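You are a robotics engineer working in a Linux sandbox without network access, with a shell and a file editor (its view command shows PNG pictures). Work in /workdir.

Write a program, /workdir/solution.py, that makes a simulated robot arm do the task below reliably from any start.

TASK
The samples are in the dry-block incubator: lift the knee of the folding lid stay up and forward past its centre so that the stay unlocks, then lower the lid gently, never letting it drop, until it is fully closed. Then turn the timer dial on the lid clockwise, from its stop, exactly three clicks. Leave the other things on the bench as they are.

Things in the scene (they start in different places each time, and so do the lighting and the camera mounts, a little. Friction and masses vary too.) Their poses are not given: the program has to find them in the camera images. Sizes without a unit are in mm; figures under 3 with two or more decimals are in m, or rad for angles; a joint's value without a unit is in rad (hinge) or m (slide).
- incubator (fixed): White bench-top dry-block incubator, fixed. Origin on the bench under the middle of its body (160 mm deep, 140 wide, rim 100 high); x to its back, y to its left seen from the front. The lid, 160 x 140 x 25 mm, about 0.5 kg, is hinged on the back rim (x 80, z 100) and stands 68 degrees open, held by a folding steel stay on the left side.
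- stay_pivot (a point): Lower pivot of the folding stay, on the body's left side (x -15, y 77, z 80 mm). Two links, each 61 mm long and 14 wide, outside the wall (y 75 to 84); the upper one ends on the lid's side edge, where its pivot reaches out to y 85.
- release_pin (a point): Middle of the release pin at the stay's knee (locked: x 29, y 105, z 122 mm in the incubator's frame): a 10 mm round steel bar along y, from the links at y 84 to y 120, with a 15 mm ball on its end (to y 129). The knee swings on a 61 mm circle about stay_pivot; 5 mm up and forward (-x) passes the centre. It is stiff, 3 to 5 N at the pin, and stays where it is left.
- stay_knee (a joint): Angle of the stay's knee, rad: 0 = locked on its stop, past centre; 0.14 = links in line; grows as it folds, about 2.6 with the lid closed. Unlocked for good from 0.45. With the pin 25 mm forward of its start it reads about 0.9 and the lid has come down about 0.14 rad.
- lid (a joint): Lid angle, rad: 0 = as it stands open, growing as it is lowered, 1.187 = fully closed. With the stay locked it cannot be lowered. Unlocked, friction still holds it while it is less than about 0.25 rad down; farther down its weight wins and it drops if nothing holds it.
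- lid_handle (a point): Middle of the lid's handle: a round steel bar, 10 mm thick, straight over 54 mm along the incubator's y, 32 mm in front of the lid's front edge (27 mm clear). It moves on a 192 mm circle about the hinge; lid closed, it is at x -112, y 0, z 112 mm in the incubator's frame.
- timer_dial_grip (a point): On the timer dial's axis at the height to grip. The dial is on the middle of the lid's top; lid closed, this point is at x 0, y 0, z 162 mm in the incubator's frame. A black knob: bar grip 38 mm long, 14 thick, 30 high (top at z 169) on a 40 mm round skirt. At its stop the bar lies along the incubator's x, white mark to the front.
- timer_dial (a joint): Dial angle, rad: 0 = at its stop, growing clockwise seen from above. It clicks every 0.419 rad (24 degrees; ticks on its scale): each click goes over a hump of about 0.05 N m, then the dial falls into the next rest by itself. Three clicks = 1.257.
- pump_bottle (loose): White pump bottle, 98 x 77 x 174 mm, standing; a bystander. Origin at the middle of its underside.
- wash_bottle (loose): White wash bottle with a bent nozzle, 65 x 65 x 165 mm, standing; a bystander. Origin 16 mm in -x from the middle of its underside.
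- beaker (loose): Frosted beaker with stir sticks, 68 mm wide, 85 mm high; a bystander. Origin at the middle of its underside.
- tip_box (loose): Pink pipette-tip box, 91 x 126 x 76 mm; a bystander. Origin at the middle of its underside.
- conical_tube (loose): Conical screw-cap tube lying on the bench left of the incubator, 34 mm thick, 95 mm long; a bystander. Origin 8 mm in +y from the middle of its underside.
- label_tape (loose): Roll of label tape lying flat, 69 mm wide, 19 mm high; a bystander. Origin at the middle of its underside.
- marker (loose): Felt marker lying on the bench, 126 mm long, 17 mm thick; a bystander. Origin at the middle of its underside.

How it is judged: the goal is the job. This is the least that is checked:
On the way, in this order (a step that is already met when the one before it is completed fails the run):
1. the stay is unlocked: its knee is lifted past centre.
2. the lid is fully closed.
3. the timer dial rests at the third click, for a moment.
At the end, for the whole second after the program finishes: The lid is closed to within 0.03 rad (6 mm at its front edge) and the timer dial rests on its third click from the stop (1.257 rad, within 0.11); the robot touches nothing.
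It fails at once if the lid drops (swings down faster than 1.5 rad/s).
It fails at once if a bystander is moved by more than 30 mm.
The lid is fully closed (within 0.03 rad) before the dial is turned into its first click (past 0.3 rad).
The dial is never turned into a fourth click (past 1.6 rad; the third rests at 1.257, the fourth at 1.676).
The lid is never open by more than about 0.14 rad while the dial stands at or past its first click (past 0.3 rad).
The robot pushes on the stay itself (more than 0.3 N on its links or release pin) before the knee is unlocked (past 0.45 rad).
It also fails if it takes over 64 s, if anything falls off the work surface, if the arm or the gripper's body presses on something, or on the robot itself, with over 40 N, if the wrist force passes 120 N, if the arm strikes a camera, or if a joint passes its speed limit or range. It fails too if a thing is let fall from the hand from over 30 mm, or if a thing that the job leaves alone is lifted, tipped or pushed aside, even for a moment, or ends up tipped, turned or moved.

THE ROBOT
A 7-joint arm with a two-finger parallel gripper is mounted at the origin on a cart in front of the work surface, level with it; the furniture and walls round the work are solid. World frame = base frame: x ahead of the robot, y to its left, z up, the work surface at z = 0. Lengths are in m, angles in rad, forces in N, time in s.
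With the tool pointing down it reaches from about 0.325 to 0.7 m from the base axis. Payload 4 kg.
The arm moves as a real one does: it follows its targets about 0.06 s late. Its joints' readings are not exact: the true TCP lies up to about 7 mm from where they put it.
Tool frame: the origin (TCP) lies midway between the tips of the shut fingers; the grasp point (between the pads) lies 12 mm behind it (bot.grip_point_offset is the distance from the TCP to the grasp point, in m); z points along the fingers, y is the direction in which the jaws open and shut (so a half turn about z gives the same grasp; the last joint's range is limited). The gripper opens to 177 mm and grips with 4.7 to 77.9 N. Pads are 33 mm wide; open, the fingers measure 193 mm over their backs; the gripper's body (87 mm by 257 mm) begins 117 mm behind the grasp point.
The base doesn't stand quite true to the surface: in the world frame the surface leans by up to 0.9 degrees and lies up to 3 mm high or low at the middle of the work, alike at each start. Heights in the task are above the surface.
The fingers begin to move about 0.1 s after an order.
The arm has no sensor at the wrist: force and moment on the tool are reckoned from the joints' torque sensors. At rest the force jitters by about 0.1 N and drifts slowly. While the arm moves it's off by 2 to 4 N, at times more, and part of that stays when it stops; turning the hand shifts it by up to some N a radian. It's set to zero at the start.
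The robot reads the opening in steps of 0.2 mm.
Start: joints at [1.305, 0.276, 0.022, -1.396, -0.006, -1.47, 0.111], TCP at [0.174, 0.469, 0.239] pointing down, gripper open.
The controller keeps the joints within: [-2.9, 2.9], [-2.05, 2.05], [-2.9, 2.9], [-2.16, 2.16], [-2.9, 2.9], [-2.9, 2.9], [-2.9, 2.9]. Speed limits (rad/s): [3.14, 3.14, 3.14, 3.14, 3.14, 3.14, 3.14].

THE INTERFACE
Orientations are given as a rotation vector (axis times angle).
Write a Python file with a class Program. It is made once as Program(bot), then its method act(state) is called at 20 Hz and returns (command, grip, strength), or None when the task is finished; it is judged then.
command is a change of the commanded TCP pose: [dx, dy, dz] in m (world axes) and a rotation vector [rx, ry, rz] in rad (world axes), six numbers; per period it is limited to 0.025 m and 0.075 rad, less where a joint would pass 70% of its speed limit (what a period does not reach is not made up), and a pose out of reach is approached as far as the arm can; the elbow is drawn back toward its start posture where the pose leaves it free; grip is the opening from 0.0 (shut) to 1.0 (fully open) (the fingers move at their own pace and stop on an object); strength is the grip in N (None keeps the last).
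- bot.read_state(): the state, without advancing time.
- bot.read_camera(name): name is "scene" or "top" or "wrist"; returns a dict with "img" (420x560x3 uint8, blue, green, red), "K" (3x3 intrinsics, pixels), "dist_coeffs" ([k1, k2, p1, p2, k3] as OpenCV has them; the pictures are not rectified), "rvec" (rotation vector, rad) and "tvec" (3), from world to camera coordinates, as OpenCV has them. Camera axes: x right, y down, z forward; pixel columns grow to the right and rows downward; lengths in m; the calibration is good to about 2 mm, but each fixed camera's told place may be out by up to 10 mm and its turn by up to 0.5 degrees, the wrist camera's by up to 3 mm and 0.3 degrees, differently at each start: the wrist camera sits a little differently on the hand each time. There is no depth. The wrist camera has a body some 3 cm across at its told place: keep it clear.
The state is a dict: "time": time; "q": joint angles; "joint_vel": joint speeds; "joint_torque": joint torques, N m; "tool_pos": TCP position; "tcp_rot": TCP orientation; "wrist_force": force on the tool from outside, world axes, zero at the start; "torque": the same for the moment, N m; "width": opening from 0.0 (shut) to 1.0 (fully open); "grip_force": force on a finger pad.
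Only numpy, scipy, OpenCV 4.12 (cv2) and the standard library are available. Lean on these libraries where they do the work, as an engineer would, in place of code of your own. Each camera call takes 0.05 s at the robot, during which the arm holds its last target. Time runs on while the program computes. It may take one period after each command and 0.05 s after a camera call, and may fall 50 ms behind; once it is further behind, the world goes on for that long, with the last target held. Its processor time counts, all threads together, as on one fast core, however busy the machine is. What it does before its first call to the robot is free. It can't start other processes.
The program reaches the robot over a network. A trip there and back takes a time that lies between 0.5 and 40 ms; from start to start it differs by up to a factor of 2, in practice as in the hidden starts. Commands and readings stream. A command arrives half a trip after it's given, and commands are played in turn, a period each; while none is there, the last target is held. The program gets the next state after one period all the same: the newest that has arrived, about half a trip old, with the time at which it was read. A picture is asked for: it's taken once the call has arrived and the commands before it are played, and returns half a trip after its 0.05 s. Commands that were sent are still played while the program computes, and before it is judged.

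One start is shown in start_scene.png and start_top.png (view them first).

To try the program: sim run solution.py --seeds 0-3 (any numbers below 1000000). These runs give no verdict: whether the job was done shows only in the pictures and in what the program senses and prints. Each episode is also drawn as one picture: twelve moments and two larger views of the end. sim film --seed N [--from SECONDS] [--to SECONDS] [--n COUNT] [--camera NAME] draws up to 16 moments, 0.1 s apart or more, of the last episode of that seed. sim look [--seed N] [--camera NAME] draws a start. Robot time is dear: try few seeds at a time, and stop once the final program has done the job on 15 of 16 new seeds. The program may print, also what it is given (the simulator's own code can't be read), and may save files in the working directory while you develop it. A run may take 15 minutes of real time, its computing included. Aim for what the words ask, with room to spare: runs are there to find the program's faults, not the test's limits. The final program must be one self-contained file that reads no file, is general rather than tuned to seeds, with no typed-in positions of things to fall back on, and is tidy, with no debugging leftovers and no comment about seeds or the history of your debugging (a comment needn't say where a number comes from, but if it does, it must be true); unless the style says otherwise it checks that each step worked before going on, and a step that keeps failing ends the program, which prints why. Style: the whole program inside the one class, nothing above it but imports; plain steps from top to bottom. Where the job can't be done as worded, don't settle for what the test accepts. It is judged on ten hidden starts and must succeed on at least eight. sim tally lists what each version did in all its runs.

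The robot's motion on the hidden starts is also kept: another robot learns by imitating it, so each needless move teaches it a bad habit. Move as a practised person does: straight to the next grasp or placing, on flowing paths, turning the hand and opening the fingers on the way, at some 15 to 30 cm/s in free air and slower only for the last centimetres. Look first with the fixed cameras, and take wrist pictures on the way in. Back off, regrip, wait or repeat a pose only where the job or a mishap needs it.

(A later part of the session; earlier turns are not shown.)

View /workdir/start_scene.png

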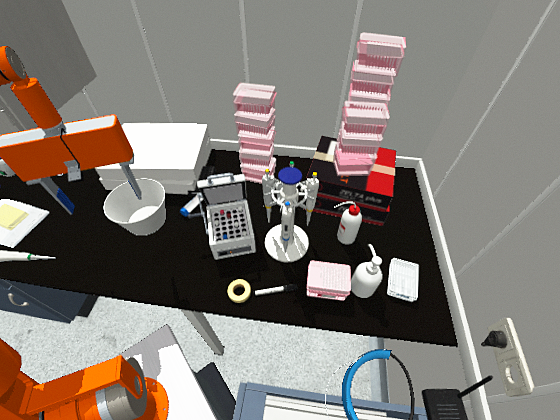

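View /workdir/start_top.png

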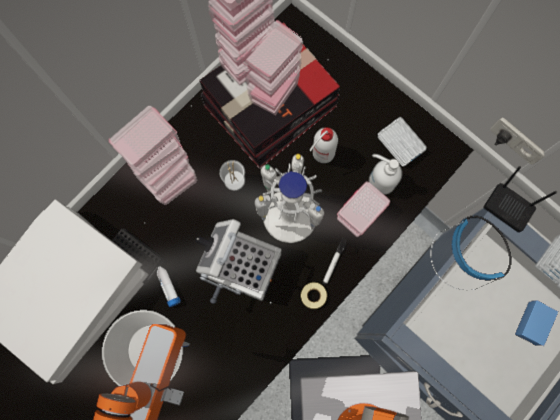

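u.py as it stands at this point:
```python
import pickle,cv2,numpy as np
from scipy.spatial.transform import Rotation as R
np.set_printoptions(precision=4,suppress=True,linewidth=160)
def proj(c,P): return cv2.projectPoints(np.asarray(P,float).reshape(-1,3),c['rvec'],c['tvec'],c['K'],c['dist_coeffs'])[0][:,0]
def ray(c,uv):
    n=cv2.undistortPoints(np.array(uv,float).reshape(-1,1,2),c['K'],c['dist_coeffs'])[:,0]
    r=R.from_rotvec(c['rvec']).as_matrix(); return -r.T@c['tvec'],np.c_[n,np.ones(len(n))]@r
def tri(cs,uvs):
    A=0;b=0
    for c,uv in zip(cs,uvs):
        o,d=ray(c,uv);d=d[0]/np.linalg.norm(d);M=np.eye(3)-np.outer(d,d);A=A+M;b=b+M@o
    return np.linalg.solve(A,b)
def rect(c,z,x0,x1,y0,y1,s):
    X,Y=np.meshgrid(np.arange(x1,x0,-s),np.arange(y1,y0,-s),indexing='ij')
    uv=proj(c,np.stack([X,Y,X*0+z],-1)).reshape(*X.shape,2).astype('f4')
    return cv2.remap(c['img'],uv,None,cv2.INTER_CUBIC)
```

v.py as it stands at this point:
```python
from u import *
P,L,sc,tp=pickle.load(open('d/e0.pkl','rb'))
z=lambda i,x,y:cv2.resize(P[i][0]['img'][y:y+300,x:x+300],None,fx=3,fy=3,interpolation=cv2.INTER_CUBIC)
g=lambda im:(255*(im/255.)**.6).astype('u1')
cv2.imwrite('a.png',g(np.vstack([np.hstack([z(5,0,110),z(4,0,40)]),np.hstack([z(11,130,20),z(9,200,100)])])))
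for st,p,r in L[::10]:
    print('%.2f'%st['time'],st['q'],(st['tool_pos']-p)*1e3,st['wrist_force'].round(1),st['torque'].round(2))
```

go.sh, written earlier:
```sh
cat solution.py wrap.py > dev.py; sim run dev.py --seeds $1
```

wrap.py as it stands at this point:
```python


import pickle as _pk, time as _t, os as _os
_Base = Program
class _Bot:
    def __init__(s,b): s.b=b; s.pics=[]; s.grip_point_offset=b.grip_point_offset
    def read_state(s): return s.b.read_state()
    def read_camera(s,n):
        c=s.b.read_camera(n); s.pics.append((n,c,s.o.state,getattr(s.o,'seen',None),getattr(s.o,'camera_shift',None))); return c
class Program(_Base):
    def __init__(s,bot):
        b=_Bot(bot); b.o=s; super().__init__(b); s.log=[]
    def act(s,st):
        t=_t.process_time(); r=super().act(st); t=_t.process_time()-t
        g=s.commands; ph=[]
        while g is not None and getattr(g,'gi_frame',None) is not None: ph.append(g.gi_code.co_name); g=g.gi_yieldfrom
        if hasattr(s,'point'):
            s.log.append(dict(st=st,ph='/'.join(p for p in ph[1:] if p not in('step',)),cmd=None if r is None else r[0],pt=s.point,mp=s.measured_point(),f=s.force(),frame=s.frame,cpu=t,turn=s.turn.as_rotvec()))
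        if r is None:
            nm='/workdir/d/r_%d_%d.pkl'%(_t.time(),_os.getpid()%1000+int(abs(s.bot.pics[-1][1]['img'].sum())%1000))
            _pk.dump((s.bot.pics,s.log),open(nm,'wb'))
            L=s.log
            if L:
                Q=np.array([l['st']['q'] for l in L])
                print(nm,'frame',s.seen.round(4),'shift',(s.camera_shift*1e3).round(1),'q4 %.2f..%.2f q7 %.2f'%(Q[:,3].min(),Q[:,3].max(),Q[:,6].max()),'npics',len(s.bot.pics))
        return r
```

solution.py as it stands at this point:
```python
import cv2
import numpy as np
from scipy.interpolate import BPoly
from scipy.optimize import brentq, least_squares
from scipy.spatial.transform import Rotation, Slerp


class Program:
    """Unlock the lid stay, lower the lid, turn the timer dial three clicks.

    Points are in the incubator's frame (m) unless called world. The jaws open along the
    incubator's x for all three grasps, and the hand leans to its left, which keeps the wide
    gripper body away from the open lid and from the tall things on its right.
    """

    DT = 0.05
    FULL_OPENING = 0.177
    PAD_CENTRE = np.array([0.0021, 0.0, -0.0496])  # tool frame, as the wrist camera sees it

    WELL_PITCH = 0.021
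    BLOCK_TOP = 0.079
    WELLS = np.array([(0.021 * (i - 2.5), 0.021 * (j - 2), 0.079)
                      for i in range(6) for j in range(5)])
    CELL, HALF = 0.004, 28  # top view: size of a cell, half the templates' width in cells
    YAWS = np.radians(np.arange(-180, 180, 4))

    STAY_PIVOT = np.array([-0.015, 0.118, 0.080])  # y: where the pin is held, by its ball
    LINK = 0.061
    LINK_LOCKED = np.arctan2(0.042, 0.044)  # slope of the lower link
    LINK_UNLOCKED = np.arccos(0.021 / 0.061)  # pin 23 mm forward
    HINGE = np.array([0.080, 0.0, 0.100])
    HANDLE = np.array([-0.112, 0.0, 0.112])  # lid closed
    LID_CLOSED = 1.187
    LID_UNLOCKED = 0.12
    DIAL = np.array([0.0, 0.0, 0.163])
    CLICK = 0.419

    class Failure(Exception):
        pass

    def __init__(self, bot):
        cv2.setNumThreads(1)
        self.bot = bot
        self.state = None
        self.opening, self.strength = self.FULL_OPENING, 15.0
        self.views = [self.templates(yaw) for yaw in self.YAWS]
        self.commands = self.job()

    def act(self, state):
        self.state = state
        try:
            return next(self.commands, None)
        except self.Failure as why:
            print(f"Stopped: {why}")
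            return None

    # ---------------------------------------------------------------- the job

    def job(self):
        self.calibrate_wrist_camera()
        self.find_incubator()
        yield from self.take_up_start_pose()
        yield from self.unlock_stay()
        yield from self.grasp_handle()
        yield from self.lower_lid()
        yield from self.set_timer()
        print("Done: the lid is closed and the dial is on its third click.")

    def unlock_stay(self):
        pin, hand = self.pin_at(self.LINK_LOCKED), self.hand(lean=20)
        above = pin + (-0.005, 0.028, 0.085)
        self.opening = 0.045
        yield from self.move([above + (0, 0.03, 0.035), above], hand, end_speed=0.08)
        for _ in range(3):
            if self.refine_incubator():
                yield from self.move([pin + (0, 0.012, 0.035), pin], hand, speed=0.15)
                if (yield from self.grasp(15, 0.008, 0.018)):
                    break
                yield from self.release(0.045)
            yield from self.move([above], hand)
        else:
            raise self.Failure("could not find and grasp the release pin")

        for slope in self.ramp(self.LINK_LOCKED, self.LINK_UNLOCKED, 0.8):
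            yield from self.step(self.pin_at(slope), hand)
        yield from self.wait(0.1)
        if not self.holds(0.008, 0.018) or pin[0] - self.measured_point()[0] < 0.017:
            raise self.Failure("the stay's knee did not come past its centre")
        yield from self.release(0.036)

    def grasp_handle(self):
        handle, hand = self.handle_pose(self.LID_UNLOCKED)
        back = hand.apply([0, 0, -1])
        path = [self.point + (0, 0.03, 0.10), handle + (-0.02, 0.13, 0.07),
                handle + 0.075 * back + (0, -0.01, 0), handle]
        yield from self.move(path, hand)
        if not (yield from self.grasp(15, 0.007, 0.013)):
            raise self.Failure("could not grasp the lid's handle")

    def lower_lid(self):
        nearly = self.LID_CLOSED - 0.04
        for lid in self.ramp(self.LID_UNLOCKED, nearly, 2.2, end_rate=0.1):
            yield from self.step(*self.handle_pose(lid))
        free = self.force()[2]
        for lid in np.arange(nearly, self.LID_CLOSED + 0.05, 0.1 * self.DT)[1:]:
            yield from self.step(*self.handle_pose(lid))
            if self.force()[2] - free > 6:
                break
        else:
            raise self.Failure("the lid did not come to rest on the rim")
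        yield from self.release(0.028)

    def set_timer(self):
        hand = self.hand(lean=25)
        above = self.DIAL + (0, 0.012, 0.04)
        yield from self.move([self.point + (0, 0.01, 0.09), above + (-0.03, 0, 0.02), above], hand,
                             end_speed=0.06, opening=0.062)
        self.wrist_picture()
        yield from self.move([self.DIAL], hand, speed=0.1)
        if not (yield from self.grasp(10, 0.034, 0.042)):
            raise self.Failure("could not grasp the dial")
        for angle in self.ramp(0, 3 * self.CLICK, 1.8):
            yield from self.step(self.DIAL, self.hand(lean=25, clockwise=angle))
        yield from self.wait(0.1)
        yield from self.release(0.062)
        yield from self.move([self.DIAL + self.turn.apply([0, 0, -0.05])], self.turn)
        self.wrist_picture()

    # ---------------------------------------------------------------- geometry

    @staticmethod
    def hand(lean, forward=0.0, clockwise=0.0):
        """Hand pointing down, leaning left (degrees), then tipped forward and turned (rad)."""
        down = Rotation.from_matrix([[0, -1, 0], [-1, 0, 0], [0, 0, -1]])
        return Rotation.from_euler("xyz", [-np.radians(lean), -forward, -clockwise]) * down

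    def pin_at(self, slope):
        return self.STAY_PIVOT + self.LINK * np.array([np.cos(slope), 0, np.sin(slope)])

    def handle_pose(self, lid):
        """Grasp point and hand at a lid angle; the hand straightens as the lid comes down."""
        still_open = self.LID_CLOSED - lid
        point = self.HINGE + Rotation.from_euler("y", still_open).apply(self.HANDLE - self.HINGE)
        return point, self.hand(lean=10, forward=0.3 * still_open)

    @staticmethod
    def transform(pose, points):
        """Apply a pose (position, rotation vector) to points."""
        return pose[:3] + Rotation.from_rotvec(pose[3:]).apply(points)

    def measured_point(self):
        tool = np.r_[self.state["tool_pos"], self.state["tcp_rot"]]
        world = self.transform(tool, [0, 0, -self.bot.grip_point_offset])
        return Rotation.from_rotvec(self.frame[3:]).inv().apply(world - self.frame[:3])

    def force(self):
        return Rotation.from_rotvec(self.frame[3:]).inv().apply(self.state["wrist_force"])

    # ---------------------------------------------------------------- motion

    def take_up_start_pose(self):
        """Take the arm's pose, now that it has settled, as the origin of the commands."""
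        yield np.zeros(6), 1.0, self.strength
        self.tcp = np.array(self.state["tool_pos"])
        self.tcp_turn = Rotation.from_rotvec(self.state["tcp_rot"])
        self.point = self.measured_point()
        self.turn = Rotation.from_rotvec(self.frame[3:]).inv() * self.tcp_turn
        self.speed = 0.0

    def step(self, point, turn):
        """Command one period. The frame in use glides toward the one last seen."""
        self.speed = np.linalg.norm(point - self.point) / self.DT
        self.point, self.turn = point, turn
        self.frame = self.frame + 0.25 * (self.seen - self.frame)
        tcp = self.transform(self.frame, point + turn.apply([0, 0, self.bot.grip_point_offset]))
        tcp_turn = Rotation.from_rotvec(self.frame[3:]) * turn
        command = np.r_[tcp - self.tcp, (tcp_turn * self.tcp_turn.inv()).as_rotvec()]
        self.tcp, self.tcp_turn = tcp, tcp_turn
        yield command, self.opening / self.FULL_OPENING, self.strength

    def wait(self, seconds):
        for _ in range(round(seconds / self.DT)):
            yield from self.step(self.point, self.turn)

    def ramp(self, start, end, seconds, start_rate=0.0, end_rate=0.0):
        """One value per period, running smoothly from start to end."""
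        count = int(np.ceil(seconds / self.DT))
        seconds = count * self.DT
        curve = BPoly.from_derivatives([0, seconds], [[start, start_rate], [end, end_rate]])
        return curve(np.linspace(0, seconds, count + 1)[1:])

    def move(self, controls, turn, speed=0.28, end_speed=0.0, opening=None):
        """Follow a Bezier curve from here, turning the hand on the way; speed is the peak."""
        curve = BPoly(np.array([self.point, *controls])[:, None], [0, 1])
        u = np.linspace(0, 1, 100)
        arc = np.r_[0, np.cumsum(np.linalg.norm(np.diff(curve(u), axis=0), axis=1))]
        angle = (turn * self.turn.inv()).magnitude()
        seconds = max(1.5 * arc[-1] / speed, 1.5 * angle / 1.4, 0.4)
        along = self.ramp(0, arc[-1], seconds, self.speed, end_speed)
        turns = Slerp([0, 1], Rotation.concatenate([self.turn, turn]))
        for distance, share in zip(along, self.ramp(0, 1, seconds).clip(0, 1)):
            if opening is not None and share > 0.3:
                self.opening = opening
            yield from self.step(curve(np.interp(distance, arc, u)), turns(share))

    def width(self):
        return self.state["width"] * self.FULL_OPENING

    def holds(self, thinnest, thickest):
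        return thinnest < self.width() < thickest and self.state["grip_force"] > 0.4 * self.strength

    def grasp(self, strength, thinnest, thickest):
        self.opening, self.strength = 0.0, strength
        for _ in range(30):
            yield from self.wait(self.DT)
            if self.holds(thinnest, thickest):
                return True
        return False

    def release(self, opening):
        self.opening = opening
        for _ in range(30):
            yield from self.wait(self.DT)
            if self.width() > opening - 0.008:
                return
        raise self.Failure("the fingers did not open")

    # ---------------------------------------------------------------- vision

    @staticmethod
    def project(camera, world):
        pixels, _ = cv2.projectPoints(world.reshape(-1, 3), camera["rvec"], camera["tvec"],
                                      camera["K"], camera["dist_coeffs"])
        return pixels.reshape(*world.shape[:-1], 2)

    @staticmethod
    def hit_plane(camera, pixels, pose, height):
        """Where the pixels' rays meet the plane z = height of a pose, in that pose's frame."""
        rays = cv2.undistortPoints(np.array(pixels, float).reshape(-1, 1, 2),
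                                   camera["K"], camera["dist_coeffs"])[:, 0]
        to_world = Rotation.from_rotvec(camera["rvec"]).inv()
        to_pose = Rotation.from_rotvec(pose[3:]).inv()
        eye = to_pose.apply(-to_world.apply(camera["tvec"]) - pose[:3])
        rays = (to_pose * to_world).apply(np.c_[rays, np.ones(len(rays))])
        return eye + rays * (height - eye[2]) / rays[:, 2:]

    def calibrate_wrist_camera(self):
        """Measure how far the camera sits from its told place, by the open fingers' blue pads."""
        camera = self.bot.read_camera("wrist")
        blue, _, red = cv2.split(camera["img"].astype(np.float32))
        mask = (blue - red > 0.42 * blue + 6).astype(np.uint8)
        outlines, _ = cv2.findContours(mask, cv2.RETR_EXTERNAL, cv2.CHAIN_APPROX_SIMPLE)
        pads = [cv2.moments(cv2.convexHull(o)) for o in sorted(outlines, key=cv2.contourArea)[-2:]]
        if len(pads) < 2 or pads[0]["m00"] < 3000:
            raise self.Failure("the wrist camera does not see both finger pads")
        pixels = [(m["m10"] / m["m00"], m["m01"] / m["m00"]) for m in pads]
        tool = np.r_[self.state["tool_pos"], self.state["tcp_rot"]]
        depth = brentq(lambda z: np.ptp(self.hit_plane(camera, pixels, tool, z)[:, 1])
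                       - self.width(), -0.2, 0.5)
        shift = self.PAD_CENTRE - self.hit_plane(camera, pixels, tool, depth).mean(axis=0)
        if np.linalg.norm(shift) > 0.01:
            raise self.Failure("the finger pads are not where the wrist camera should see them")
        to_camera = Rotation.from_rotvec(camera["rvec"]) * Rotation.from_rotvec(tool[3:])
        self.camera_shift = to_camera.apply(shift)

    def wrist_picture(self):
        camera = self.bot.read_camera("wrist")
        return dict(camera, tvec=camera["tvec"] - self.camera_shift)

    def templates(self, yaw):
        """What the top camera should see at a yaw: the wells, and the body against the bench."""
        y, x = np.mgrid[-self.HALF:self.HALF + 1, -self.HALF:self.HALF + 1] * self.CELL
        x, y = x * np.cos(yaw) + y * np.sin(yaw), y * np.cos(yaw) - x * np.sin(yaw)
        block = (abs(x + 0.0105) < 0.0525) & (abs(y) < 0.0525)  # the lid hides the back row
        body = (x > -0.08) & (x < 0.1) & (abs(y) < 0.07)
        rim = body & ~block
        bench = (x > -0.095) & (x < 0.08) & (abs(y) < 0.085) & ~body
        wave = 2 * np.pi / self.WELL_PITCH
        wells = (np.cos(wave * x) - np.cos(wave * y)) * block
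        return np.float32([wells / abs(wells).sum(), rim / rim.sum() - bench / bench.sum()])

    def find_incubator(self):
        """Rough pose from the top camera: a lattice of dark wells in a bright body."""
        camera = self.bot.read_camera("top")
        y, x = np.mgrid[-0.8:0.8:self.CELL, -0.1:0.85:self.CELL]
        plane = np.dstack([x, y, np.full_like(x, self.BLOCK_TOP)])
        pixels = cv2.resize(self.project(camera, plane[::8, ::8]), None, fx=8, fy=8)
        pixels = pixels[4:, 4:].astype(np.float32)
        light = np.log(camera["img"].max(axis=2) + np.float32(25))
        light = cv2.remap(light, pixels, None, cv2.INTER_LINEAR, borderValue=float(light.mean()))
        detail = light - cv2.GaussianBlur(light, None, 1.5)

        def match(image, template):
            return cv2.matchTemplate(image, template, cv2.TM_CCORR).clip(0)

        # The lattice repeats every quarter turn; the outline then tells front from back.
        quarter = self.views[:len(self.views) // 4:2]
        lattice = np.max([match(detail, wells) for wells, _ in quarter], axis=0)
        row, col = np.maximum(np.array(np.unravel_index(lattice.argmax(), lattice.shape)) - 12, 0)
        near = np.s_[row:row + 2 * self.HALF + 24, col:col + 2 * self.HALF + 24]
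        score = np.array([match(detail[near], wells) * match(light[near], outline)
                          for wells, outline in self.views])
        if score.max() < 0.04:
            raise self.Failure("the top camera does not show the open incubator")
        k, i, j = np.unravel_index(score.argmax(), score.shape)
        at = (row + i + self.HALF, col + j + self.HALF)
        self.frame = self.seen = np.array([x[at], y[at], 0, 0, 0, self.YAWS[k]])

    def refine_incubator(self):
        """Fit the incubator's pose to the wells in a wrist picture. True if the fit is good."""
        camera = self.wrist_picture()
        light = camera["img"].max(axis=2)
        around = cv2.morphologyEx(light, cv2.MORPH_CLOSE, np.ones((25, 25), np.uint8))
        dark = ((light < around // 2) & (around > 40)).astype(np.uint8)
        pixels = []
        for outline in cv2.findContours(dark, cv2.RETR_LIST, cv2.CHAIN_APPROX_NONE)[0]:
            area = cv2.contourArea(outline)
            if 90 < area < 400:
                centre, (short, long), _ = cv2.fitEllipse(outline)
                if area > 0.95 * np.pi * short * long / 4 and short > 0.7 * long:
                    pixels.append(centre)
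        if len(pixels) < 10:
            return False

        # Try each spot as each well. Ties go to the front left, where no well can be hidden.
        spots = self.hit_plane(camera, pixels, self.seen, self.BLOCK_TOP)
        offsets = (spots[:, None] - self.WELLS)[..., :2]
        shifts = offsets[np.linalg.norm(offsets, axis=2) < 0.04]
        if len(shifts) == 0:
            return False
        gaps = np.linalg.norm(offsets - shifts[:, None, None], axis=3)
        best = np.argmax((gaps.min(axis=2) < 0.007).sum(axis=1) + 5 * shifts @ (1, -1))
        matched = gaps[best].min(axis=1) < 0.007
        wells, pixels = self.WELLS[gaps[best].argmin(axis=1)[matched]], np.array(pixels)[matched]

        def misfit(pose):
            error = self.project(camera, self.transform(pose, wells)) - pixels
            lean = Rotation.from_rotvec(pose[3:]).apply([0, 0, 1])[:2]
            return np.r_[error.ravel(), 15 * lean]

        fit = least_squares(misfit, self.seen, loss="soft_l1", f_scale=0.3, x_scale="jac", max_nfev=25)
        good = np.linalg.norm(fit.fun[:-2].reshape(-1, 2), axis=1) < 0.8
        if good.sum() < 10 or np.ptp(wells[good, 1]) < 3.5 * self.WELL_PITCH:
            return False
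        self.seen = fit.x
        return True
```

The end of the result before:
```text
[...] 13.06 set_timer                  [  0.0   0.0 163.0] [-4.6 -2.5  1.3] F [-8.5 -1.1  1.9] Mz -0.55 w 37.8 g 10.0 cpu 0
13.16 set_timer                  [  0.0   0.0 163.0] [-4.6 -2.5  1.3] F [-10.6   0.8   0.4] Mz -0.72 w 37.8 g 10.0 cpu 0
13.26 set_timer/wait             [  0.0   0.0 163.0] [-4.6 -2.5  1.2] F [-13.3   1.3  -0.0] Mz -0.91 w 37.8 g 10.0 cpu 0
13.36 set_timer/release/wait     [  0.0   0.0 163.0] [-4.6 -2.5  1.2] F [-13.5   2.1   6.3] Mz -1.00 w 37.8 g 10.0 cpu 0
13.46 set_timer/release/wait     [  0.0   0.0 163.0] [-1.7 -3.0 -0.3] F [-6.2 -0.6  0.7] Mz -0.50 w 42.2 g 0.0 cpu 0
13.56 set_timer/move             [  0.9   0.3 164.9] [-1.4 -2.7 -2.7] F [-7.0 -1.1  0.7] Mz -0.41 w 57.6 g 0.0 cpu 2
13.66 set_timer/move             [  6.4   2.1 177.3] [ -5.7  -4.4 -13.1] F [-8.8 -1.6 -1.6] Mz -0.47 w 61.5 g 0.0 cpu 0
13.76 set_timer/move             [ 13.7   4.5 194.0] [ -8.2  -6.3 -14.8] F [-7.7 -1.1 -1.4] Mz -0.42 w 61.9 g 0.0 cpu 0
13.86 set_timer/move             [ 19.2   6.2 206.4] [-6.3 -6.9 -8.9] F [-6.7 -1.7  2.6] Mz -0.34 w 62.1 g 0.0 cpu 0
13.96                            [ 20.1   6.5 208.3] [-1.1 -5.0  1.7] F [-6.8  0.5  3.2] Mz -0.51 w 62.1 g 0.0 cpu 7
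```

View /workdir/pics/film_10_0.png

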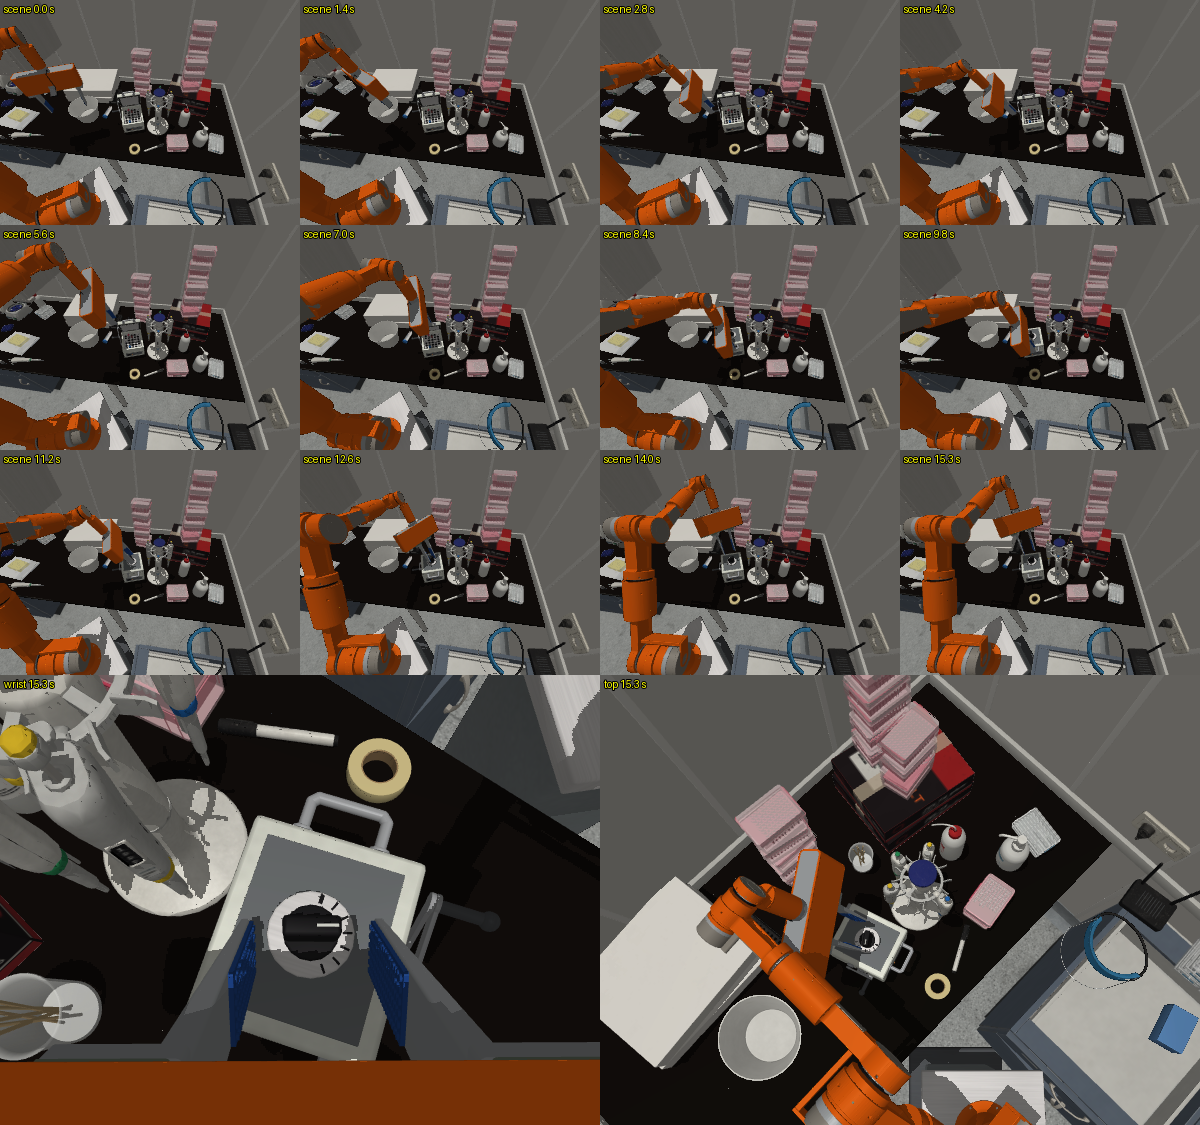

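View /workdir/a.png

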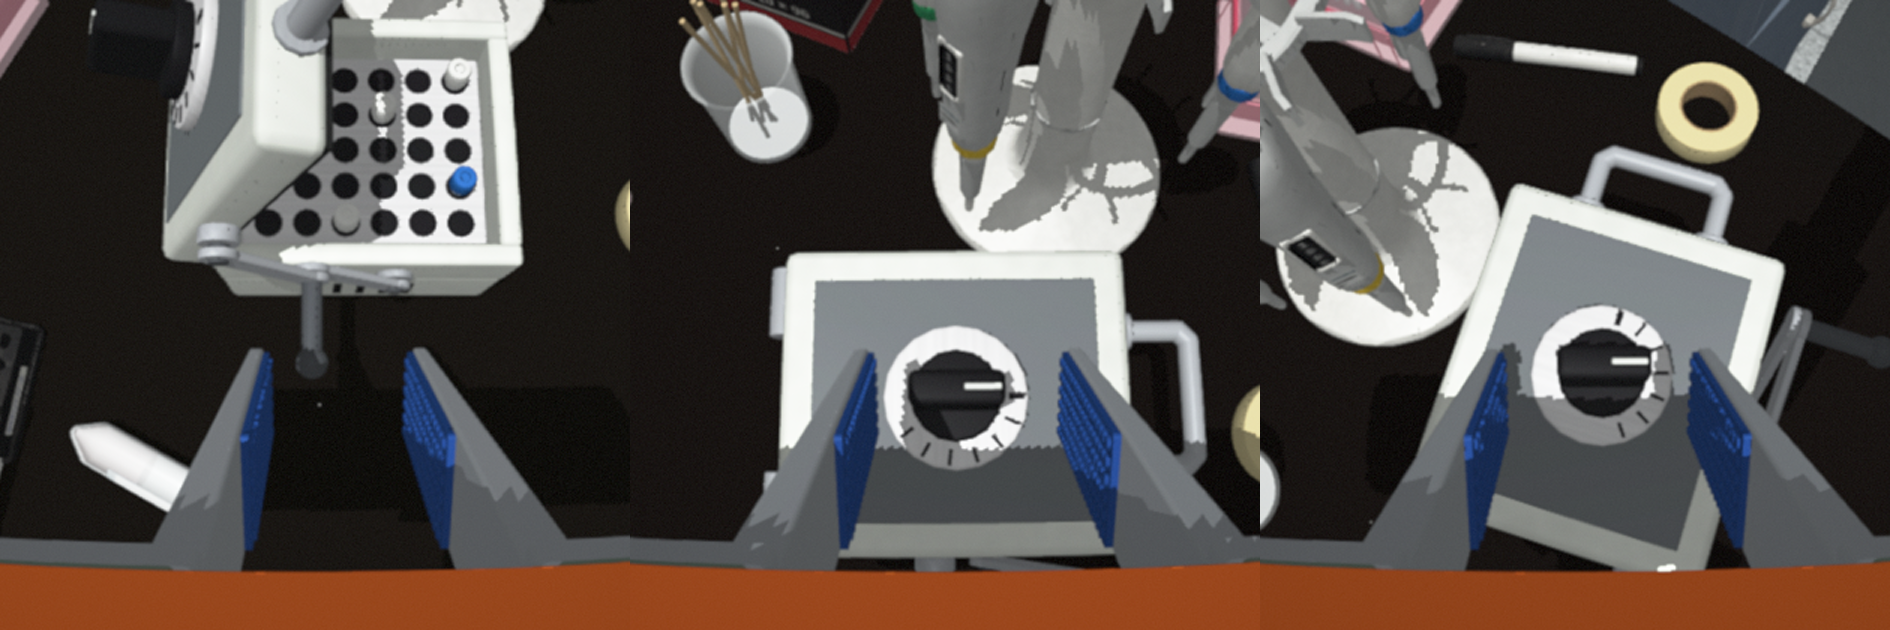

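```bash
cd /workdir; cat > v.py <<'E'
from u import *
import glob
pics,L=pickle.load(open(sorted(glob.glob('d/r_*'))[-1],'rb'))
o=[]
for n,c,st,f,sh in pics[3:]:
    Rc=R.from_rotvec(c['rvec']);c=dict(c,rvec=(Rc*R.from_rotvec(f[3:])).as_rotvec(),tvec=Rc.apply(f[:3])+c['tvec']-sh)
    print(-R.from_rotvec(c['rvec']).inv().apply(c['tvec']))
    im=rect(c,.169,-.04,.04,-.04,.04,.0001);im=(255*(im/255.)**.6).astype('u1')
    for i in range(0,800,100): cv2.line(im,(0,i),(800,i),(0,255,0));cv2.line(im,(i,0),(i,800),(0,255,0))
    o.append(im)
cv2.imwrite('a.png',np.hstack(o))
E
python3 v.py
```

View /workdir/a.png

```text
[0.001  0.0292 0.4307]
[0.0382 0.0026 0.4345]
```

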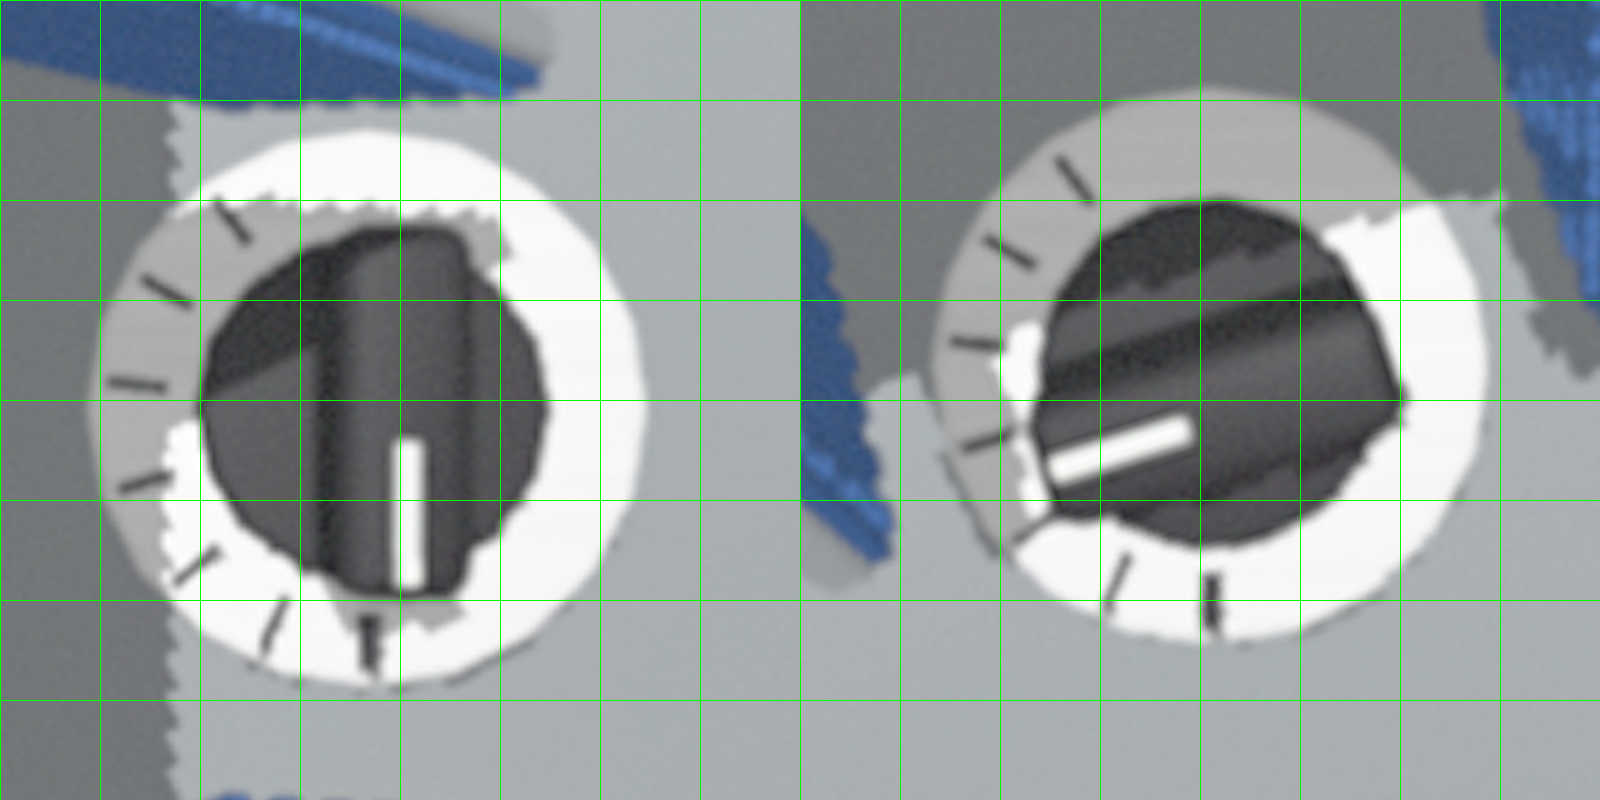

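```bash
cd /workdir; python3 - <<'E'
s=open('solution.py').read()
a=s.index('    def job(self):');b=s.index('    # ---------------------------------------------------------------- geometry')
s=s[:a]+'''    def job(self):
        self.calibrate_wrist_camera()
        self.find_incubator()
        self.point, self.turn = self.measured_pose()
        self.anchor()
        yield from self.unlock_stay()
        yield from self.grasp_handle()
        yield from self.lower_lid()
        yield from self.set_timer()
        print("Done: the lid is closed and the dial is on its third click.")

    def unlock_stay(self):
        """Pinch the release pin by its ball and carry it up and forward along its circle."""
        slope, hand = self.LINK_LOCKED, self.hand(lean=20)
        view = self.pin_at(slope) + (-0.012, 0.028, 0.085)
        self.opening = 0.045
        yield from self.move([view + (-0.005, 0.03, 0.035), view], hand, end_speed=0.08)
        for attempt in range(self.TRIES):
            if attempt:
                yield from self.release(0.045)
                yield from self.move([view + attempt * np.array([-0.02, 0, 0.015])], hand)
            if not self.refine_incubator():
                trouble = "the wrist camera cannot make out the incubator's wells"
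                continue

            pin = self.pin_at(slope)
            yield from self.move([pin + (0, 0.012, 0.035), pin], hand, speed=0.17)
            self.opening = 0.0
            yield from self.wait(0.2)  # the arm settles while the fingers start to close
            self.anchor()
            if not (yield from self.grasp(self.PIN_SIZE, 15)):
                trouble = "the fingers missed the release pin"
                continue

            for slope in self.ramp(slope, self.LINK_UNLOCKED, 0.8):
                yield from self.step(self.pin_at(slope), hand)
                if not self.holds(self.PIN_SIZE):
                    break
            yield from self.wait(0.1)
            short = self.measured_pose()[0][0] - self.pin_at(self.LINK_UNLOCKED)[0]
            if self.holds(self.PIN_SIZE) and short < 0.005:
                yield from self.release(0.036)
                return
            trouble = "the stay's knee did not come past its centre"
        raise self.Failure(trouble)

    def grasp_handle(self):
        """Swing up over the lid's corner and down onto the handle; friction holds the lid."""
        handle, hand = self.handle_pose(self.LID_UNLOCKED)
        above = handle + hand.apply([0, 0, -0.075])
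        yield from self.move([self.point + (0, 0.03, 0.10), handle + (-0.02, 0.13, 0.07),
                              above + (0, -0.01, 0), handle], hand)
        for attempt in range(self.TRIES):
            if attempt:
                yield from self.release(0.036 + 0.008 * attempt)
                yield from self.move([above], hand)
                self.refine_incubator()
                yield from self.move([handle], hand, speed=0.15)
            if (yield from self.grasp(self.HANDLE_SIZE, 15)):
                return
        raise self.Failure("the fingers missed the lid's handle")

    def lower_lid(self):
        """Carry the handle round the hinge, and let go only once the lid bears on the rim."""
        nearly, creep = self.LID_CLOSED - 0.03, 0.08
        for lid in self.ramp(self.LID_UNLOCKED, nearly, 2.2, end_rate=creep):
            yield from self.step(*self.handle_pose(lid))
            if not self.holds(self.HANDLE_SIZE):
                raise self.Failure("the lid's handle slipped out of the fingers")
        lifts = [self.force()[2]]
        for lid in np.arange(nearly, self.LID_CLOSED + 0.06, creep * self.DT)[1:]:
            yield from self.step(*self.handle_pose(lid))
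            lifts.append(self.force()[2])
            if lid > self.LID_CLOSED - 0.005 and lifts[-1] - min(lifts) > 7:
                yield from self.release(0.028)
                return
        raise self.Failure("the lid did not come to bear on the rim")

    def set_timer(self):
        """Pinch the dial's bar by its ends, turn it, lift off and read the result."""
        goal = 3 * self.CLICK
        view = self.DIAL + (0, 0.012, 0.04)
        yield from self.move([self.point + (0, 0.01, 0.09), view + (-0.03, 0, 0.02), view],
                             self.hand(lean=25), end_speed=0.06, opening=0.062)
        centre, angle = yield from self.read_dial()
        for _ in range(self.TRIES):
            start = self.CLICK * round(angle / self.CLICK)
            yield from self.move([centre], self.hand(lean=25, clockwise=start), speed=0.11)
            if (yield from self.grasp(self.DIAL_SIZE, 10)):
                for turned in self.ramp(start, goal, 1.6):
                    yield from self.step(centre, self.hand(lean=25, clockwise=turned))
                yield from self.wait(0.1)
            yield from self.release(0.062)
            yield from self.move([centre + self.turn.apply([0, 0, -0.05])], self.turn, speed=0.17)
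            centre, angle = yield from self.read_dial()
            if abs(angle - goal) < 0.11:
                return
            if angle > goal + self.CLICK / 2:
                raise self.Failure("the dial went past its third click")
        raise self.Failure(f"the dial stays at {angle:.2f} rad instead of its third click")

'''+s[b:]

a=s.index('    def measured_point(self):');b=s.index('    def force(self):')
s=s[:a]+'''    def measured_pose(self):
        """Grasp point and hand orientation, by the joints' readings."""
        to_frame = Rotation.from_rotvec(self.frame[3:]).inv()
        turn = to_frame * Rotation.from_rotvec(self.state["tcp_rot"])
        tcp = to_frame.apply(self.state["tool_pos"] - self.frame[:3])
        return tcp - turn.apply([0, 0, self.bot.grip_point_offset]), turn

'''+s[b:]
a=s.index('    def take_up_start_pose');b=s.index('    def step(')
s=s[:a]+'''    def anchor(self):
        """Commands are relative: count them from where the resting arm is read to be."""
        self.tcp = np.array(self.state["tool_pos"])
        self.tcp_turn = Rotation.from_rotvec(self.state["tcp_rot"])

'''+s[b:]
s=s.replace('''        self.speed = np.linalg.norm(point - self.point) / self.DT
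''','''        if np.linalg.norm(self.force()) > 45:
            raise self.Failure("the hand is pressing hard on something")
        self.speed = np.linalg.norm(point - self.point) / self.DT
''')
s=s.replace('''self.FULL_OPENING, 15.0
''','''self.FULL_OPENING, 15.0
        self.speed = 0.0
''')
a=s.index('    def holds(');b=s.index('    def release(')
s=s[:a]+'''    def holds(self, size):
        return size[0] < self.width() < size[1] and self.state["grip_force"] > 0.4 * self.strength

    def grasp(self, size, strength):
        self.opening, self.strength = 0.0, strength
        for _ in range(20):
            yield from self.wait(self.DT)
            if self.holds(size):
                return True
        return False

'''+s[b:]
s=s.replace('''    CLICK = 0.419
''','''    DIAL_TOP = 0.169
    CLICK = 0.419

    PIN_SIZE = (0.008, 0.017)  # range of the opening when the thing is held
    HANDLE_SIZE = (0.007, 0.013)
    DIAL_SIZE = (0.034, 0.042)
''').replace('''    DT = 0.05
''','''    DT = 0.05
    TRIES = 3
''')
s+='''
    def read_dial(self):
        """The dial's grip point and angle, by the white mark on top of its black bar."""
        cell, reach = 0.0005, 64
        y, x = np.mgrid[-reach:reach + 1:4, -reach:reach + 1:4] * cell
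        plane = np.c_[x.ravel(), y.ravel(), np.full(x.size, self.DIAL_TOP)]
        bar = np.zeros((23, 73), np.float32)  # centred on the axis, the mark toward -x
        bar[9:14, 1:31] = 1
        bar = cv2.GaussianBlur(bar, None, 1)
        angles = np.arange(-0.2, 1.9, 0.04)
        for _ in range(self.TRIES):
            camera = self.wrist_picture()
            pixels = self.project(camera, self.transform(self.frame, plane))
            to_picture, _ = cv2.findHomography(plane[:, :2] / cell + reach, pixels)
            size = (2 * reach + 1,) * 2
            top = cv2.warpPerspective(camera["img"].min(axis=2).astype(np.float32), to_picture,
                                      size, flags=cv2.INTER_LINEAR | cv2.WARP_INVERSE_MAP)
            scores = []
            for angle in angles:
                unturn = cv2.getRotationMatrix2D((reach, reach), -np.degrees(angle), 1)
                strip = cv2.warpAffine(top, unturn, size)[reach - 27:reach + 28, reach - 52:reach + 53]
                scores.append(cv2.matchTemplate(strip, bar, cv2.TM_CCOEFF_NORMED))
            k, row, col = np.unravel_index(np.argmax(scores), np.shape(scores))
            if scores[k][row, col] > 0.7:
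                offset = cell * np.array([col - 16, row - 16, 0])
                return self.DIAL + Rotation.from_euler("z", -angles[k]).apply(offset), angles[k]
            yield from self.move([self.point + (0, 0, 0.015)], self.turn)
        raise self.Failure("the dial is not to be seen where the closed lid should put it")
'''
open('solution.py','w').write(s)
w=open('wrap.py').read().replace('s.measured_point()','s.measured_pose()[0]')
w=w.replace('''    def act(s,st):''','''    def read_dial(s):
        r=yield from super().read_dial()
        print('dial',(r[0]*1e3).round(1),round(r[1],2)); return r
    def act(s,st):''')
w=w.replace('''        return r
''','''        if r is None and s.log:
            o=[]
            for k in ('unlock_stay','grasp_handle','lower_lid','set_timer'):
                for fr in (1,0):
                    F=[np.linalg.norm(l['f']-s.log[60]['f']) for l in s.log[45:] if l['ph'].startswith(k) and (l['st']['grip_force']>1)==(not fr)]
                    o.append('%s%s %.0f'%(k[:6],'-free' if fr else '-held',max(F,default=0)))
            print(', '.join(o),'| shut at',[(l['mp']*1e3).round(1) for l in s.log if l['ph'].startswith('lower_lid/rel')][:1])
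        return r
''')
open('wrap.py','w').write(w)
E
cat > t2.py <<'E'
from u import *
import solution,time,glob,sys
src=open('solution.py').read().replace("            if scores[k][row, col] > 0.7","            print('score %.2f'%scores[k][row,col],end=' ')\n            if scores[k][row, col] > 0.7")
ns={};exec(src,ns)
class B:
    grip_point_offset=.0115
    def read_camera(s,n): return s.c
b=B();p=ns['Program'](b)
for f in sorted(glob.glob('d/r_*')):
  pics,L=pickle.load(open(f,'rb'))
  for n,c,st,fr,sh in pics[3:]:
    b.c=c;p.frame=fr;p.camera_shift=sh;t=time.process_time()
    try: next(p.read_dial())
    except StopIteration as e: print(e.value,time.process_time()-t)
    except Exception as e: print('fail',e)
E
python3 t2.py && sh go.sh 1-3
```

```text
score 0.96 (array([-0.001 , -0.0005,  0.163 ]), np.float64(2.7755575615628914e-17)) 0.19449856799999998
score 0.97 (array([-0.0016, -0.0016,  0.163 ]), np.float64(1.2400000000000004)) 0.19616725000000002
seed 1: ran (17.66 s, 0.35 s of it while the program computed)
  peaks (forces smoothed over 0.04 s; joint_speed as a share of its limit): {'wrist_N': 15.75, 'joint_speed': 0.44}
  printed:
    dial [ -1.  -1. 163.] 0.0
    dial [ -1.6  -1.6 163. ] 1.24
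    Done: the lid is closed and the dial is on its third click.
    /workdir/d/r_1799217791_1201.pkl frame [ 4.6890e-01  3.4170e-01  1.4000e-03  8.8000e-03 -3.9000e-03  1.4451e+00] shift [ 1.8 -1.  -0.4] q4 -1.85..-0.92 q7 2.27 npics 6
    unlock-free 14, unlock-held 23, grasp_-free 13, grasp_-held 0, lower_-free 11, lower_-held 27, set_ti-free 14, set_ti-held 15 | shut at [array([-114.2,    2.3,  109.1])]
seed 2: ran (14.72 s, 0.16 s of it while the program computed)
  peaks (forces smoothed over 0.04 s; joint_speed as a share of its limit): {'wrist_N': 32.65, 'joint_speed': 0.43}
  printed:
    dial [ -0.  -1. 163.] 0.0
    dial [ -0.6  -1.3 163. ] 1.24
    Done: the lid is closed and the dial is on its third click.
    /workdir/d/r_1799217789_1283.pkl frame [ 4.5740e-01  3.0730e-01 -3.0000e-04  5.0000e-03 -1.7000e-03  1.1397e+00] shift [-0.8 -1.6 -1.3] q4 -1.89..-0.89 q7 2.50 npics 5
    unlock-free 6, unlock-held 13, grasp_-free 8, grasp_-held 0, lower_-free 7, lower_-held 31, set_ti-free 9, set_ti-held 6 | shut at [array([-112.3,    2.3,  114.9])]
seed 3: ran (14.81 s, 0.2 s of it while the program computed)
  peaks (forces smoothed over 0.04 s; joint_speed as a share of its limit): {'wrist_N': 16.78, 'joint_speed': 0.45}
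  printed:
    dial [ -0.5  -1.  163. ] 0.0
    dial [ -0.9  -1.9 163. ] 1.24
    Done: the lid is closed and the dial is on its third click.
    /workdir/d/r_1799217785_610.pkl frame [ 4.4780e-01  3.0580e-01  1.2000e-03  1.0700e-02 -2.3000e-03  1.3149e+00] shift [-0.1  0.1  0.8] q4 -1.90..-1.03 q7 2.37 npics 5
    unlock-free 11, unlock-held 12, grasp_-free 12, grasp_-held 13, lower_-free 9, lower_-held 28, set_ti-free 14, set_ti-held 16 | shut at [array([-113.7,    2.1,  109. ])]
seed 1 drawn, picture: /workdir/pics/film_13_1.png
seed 2 drawn, picture: /workdir/pics/film_13_2.png
seed 3 drawn, picture: /workdir/pics/film_13_3.png
3 run
```

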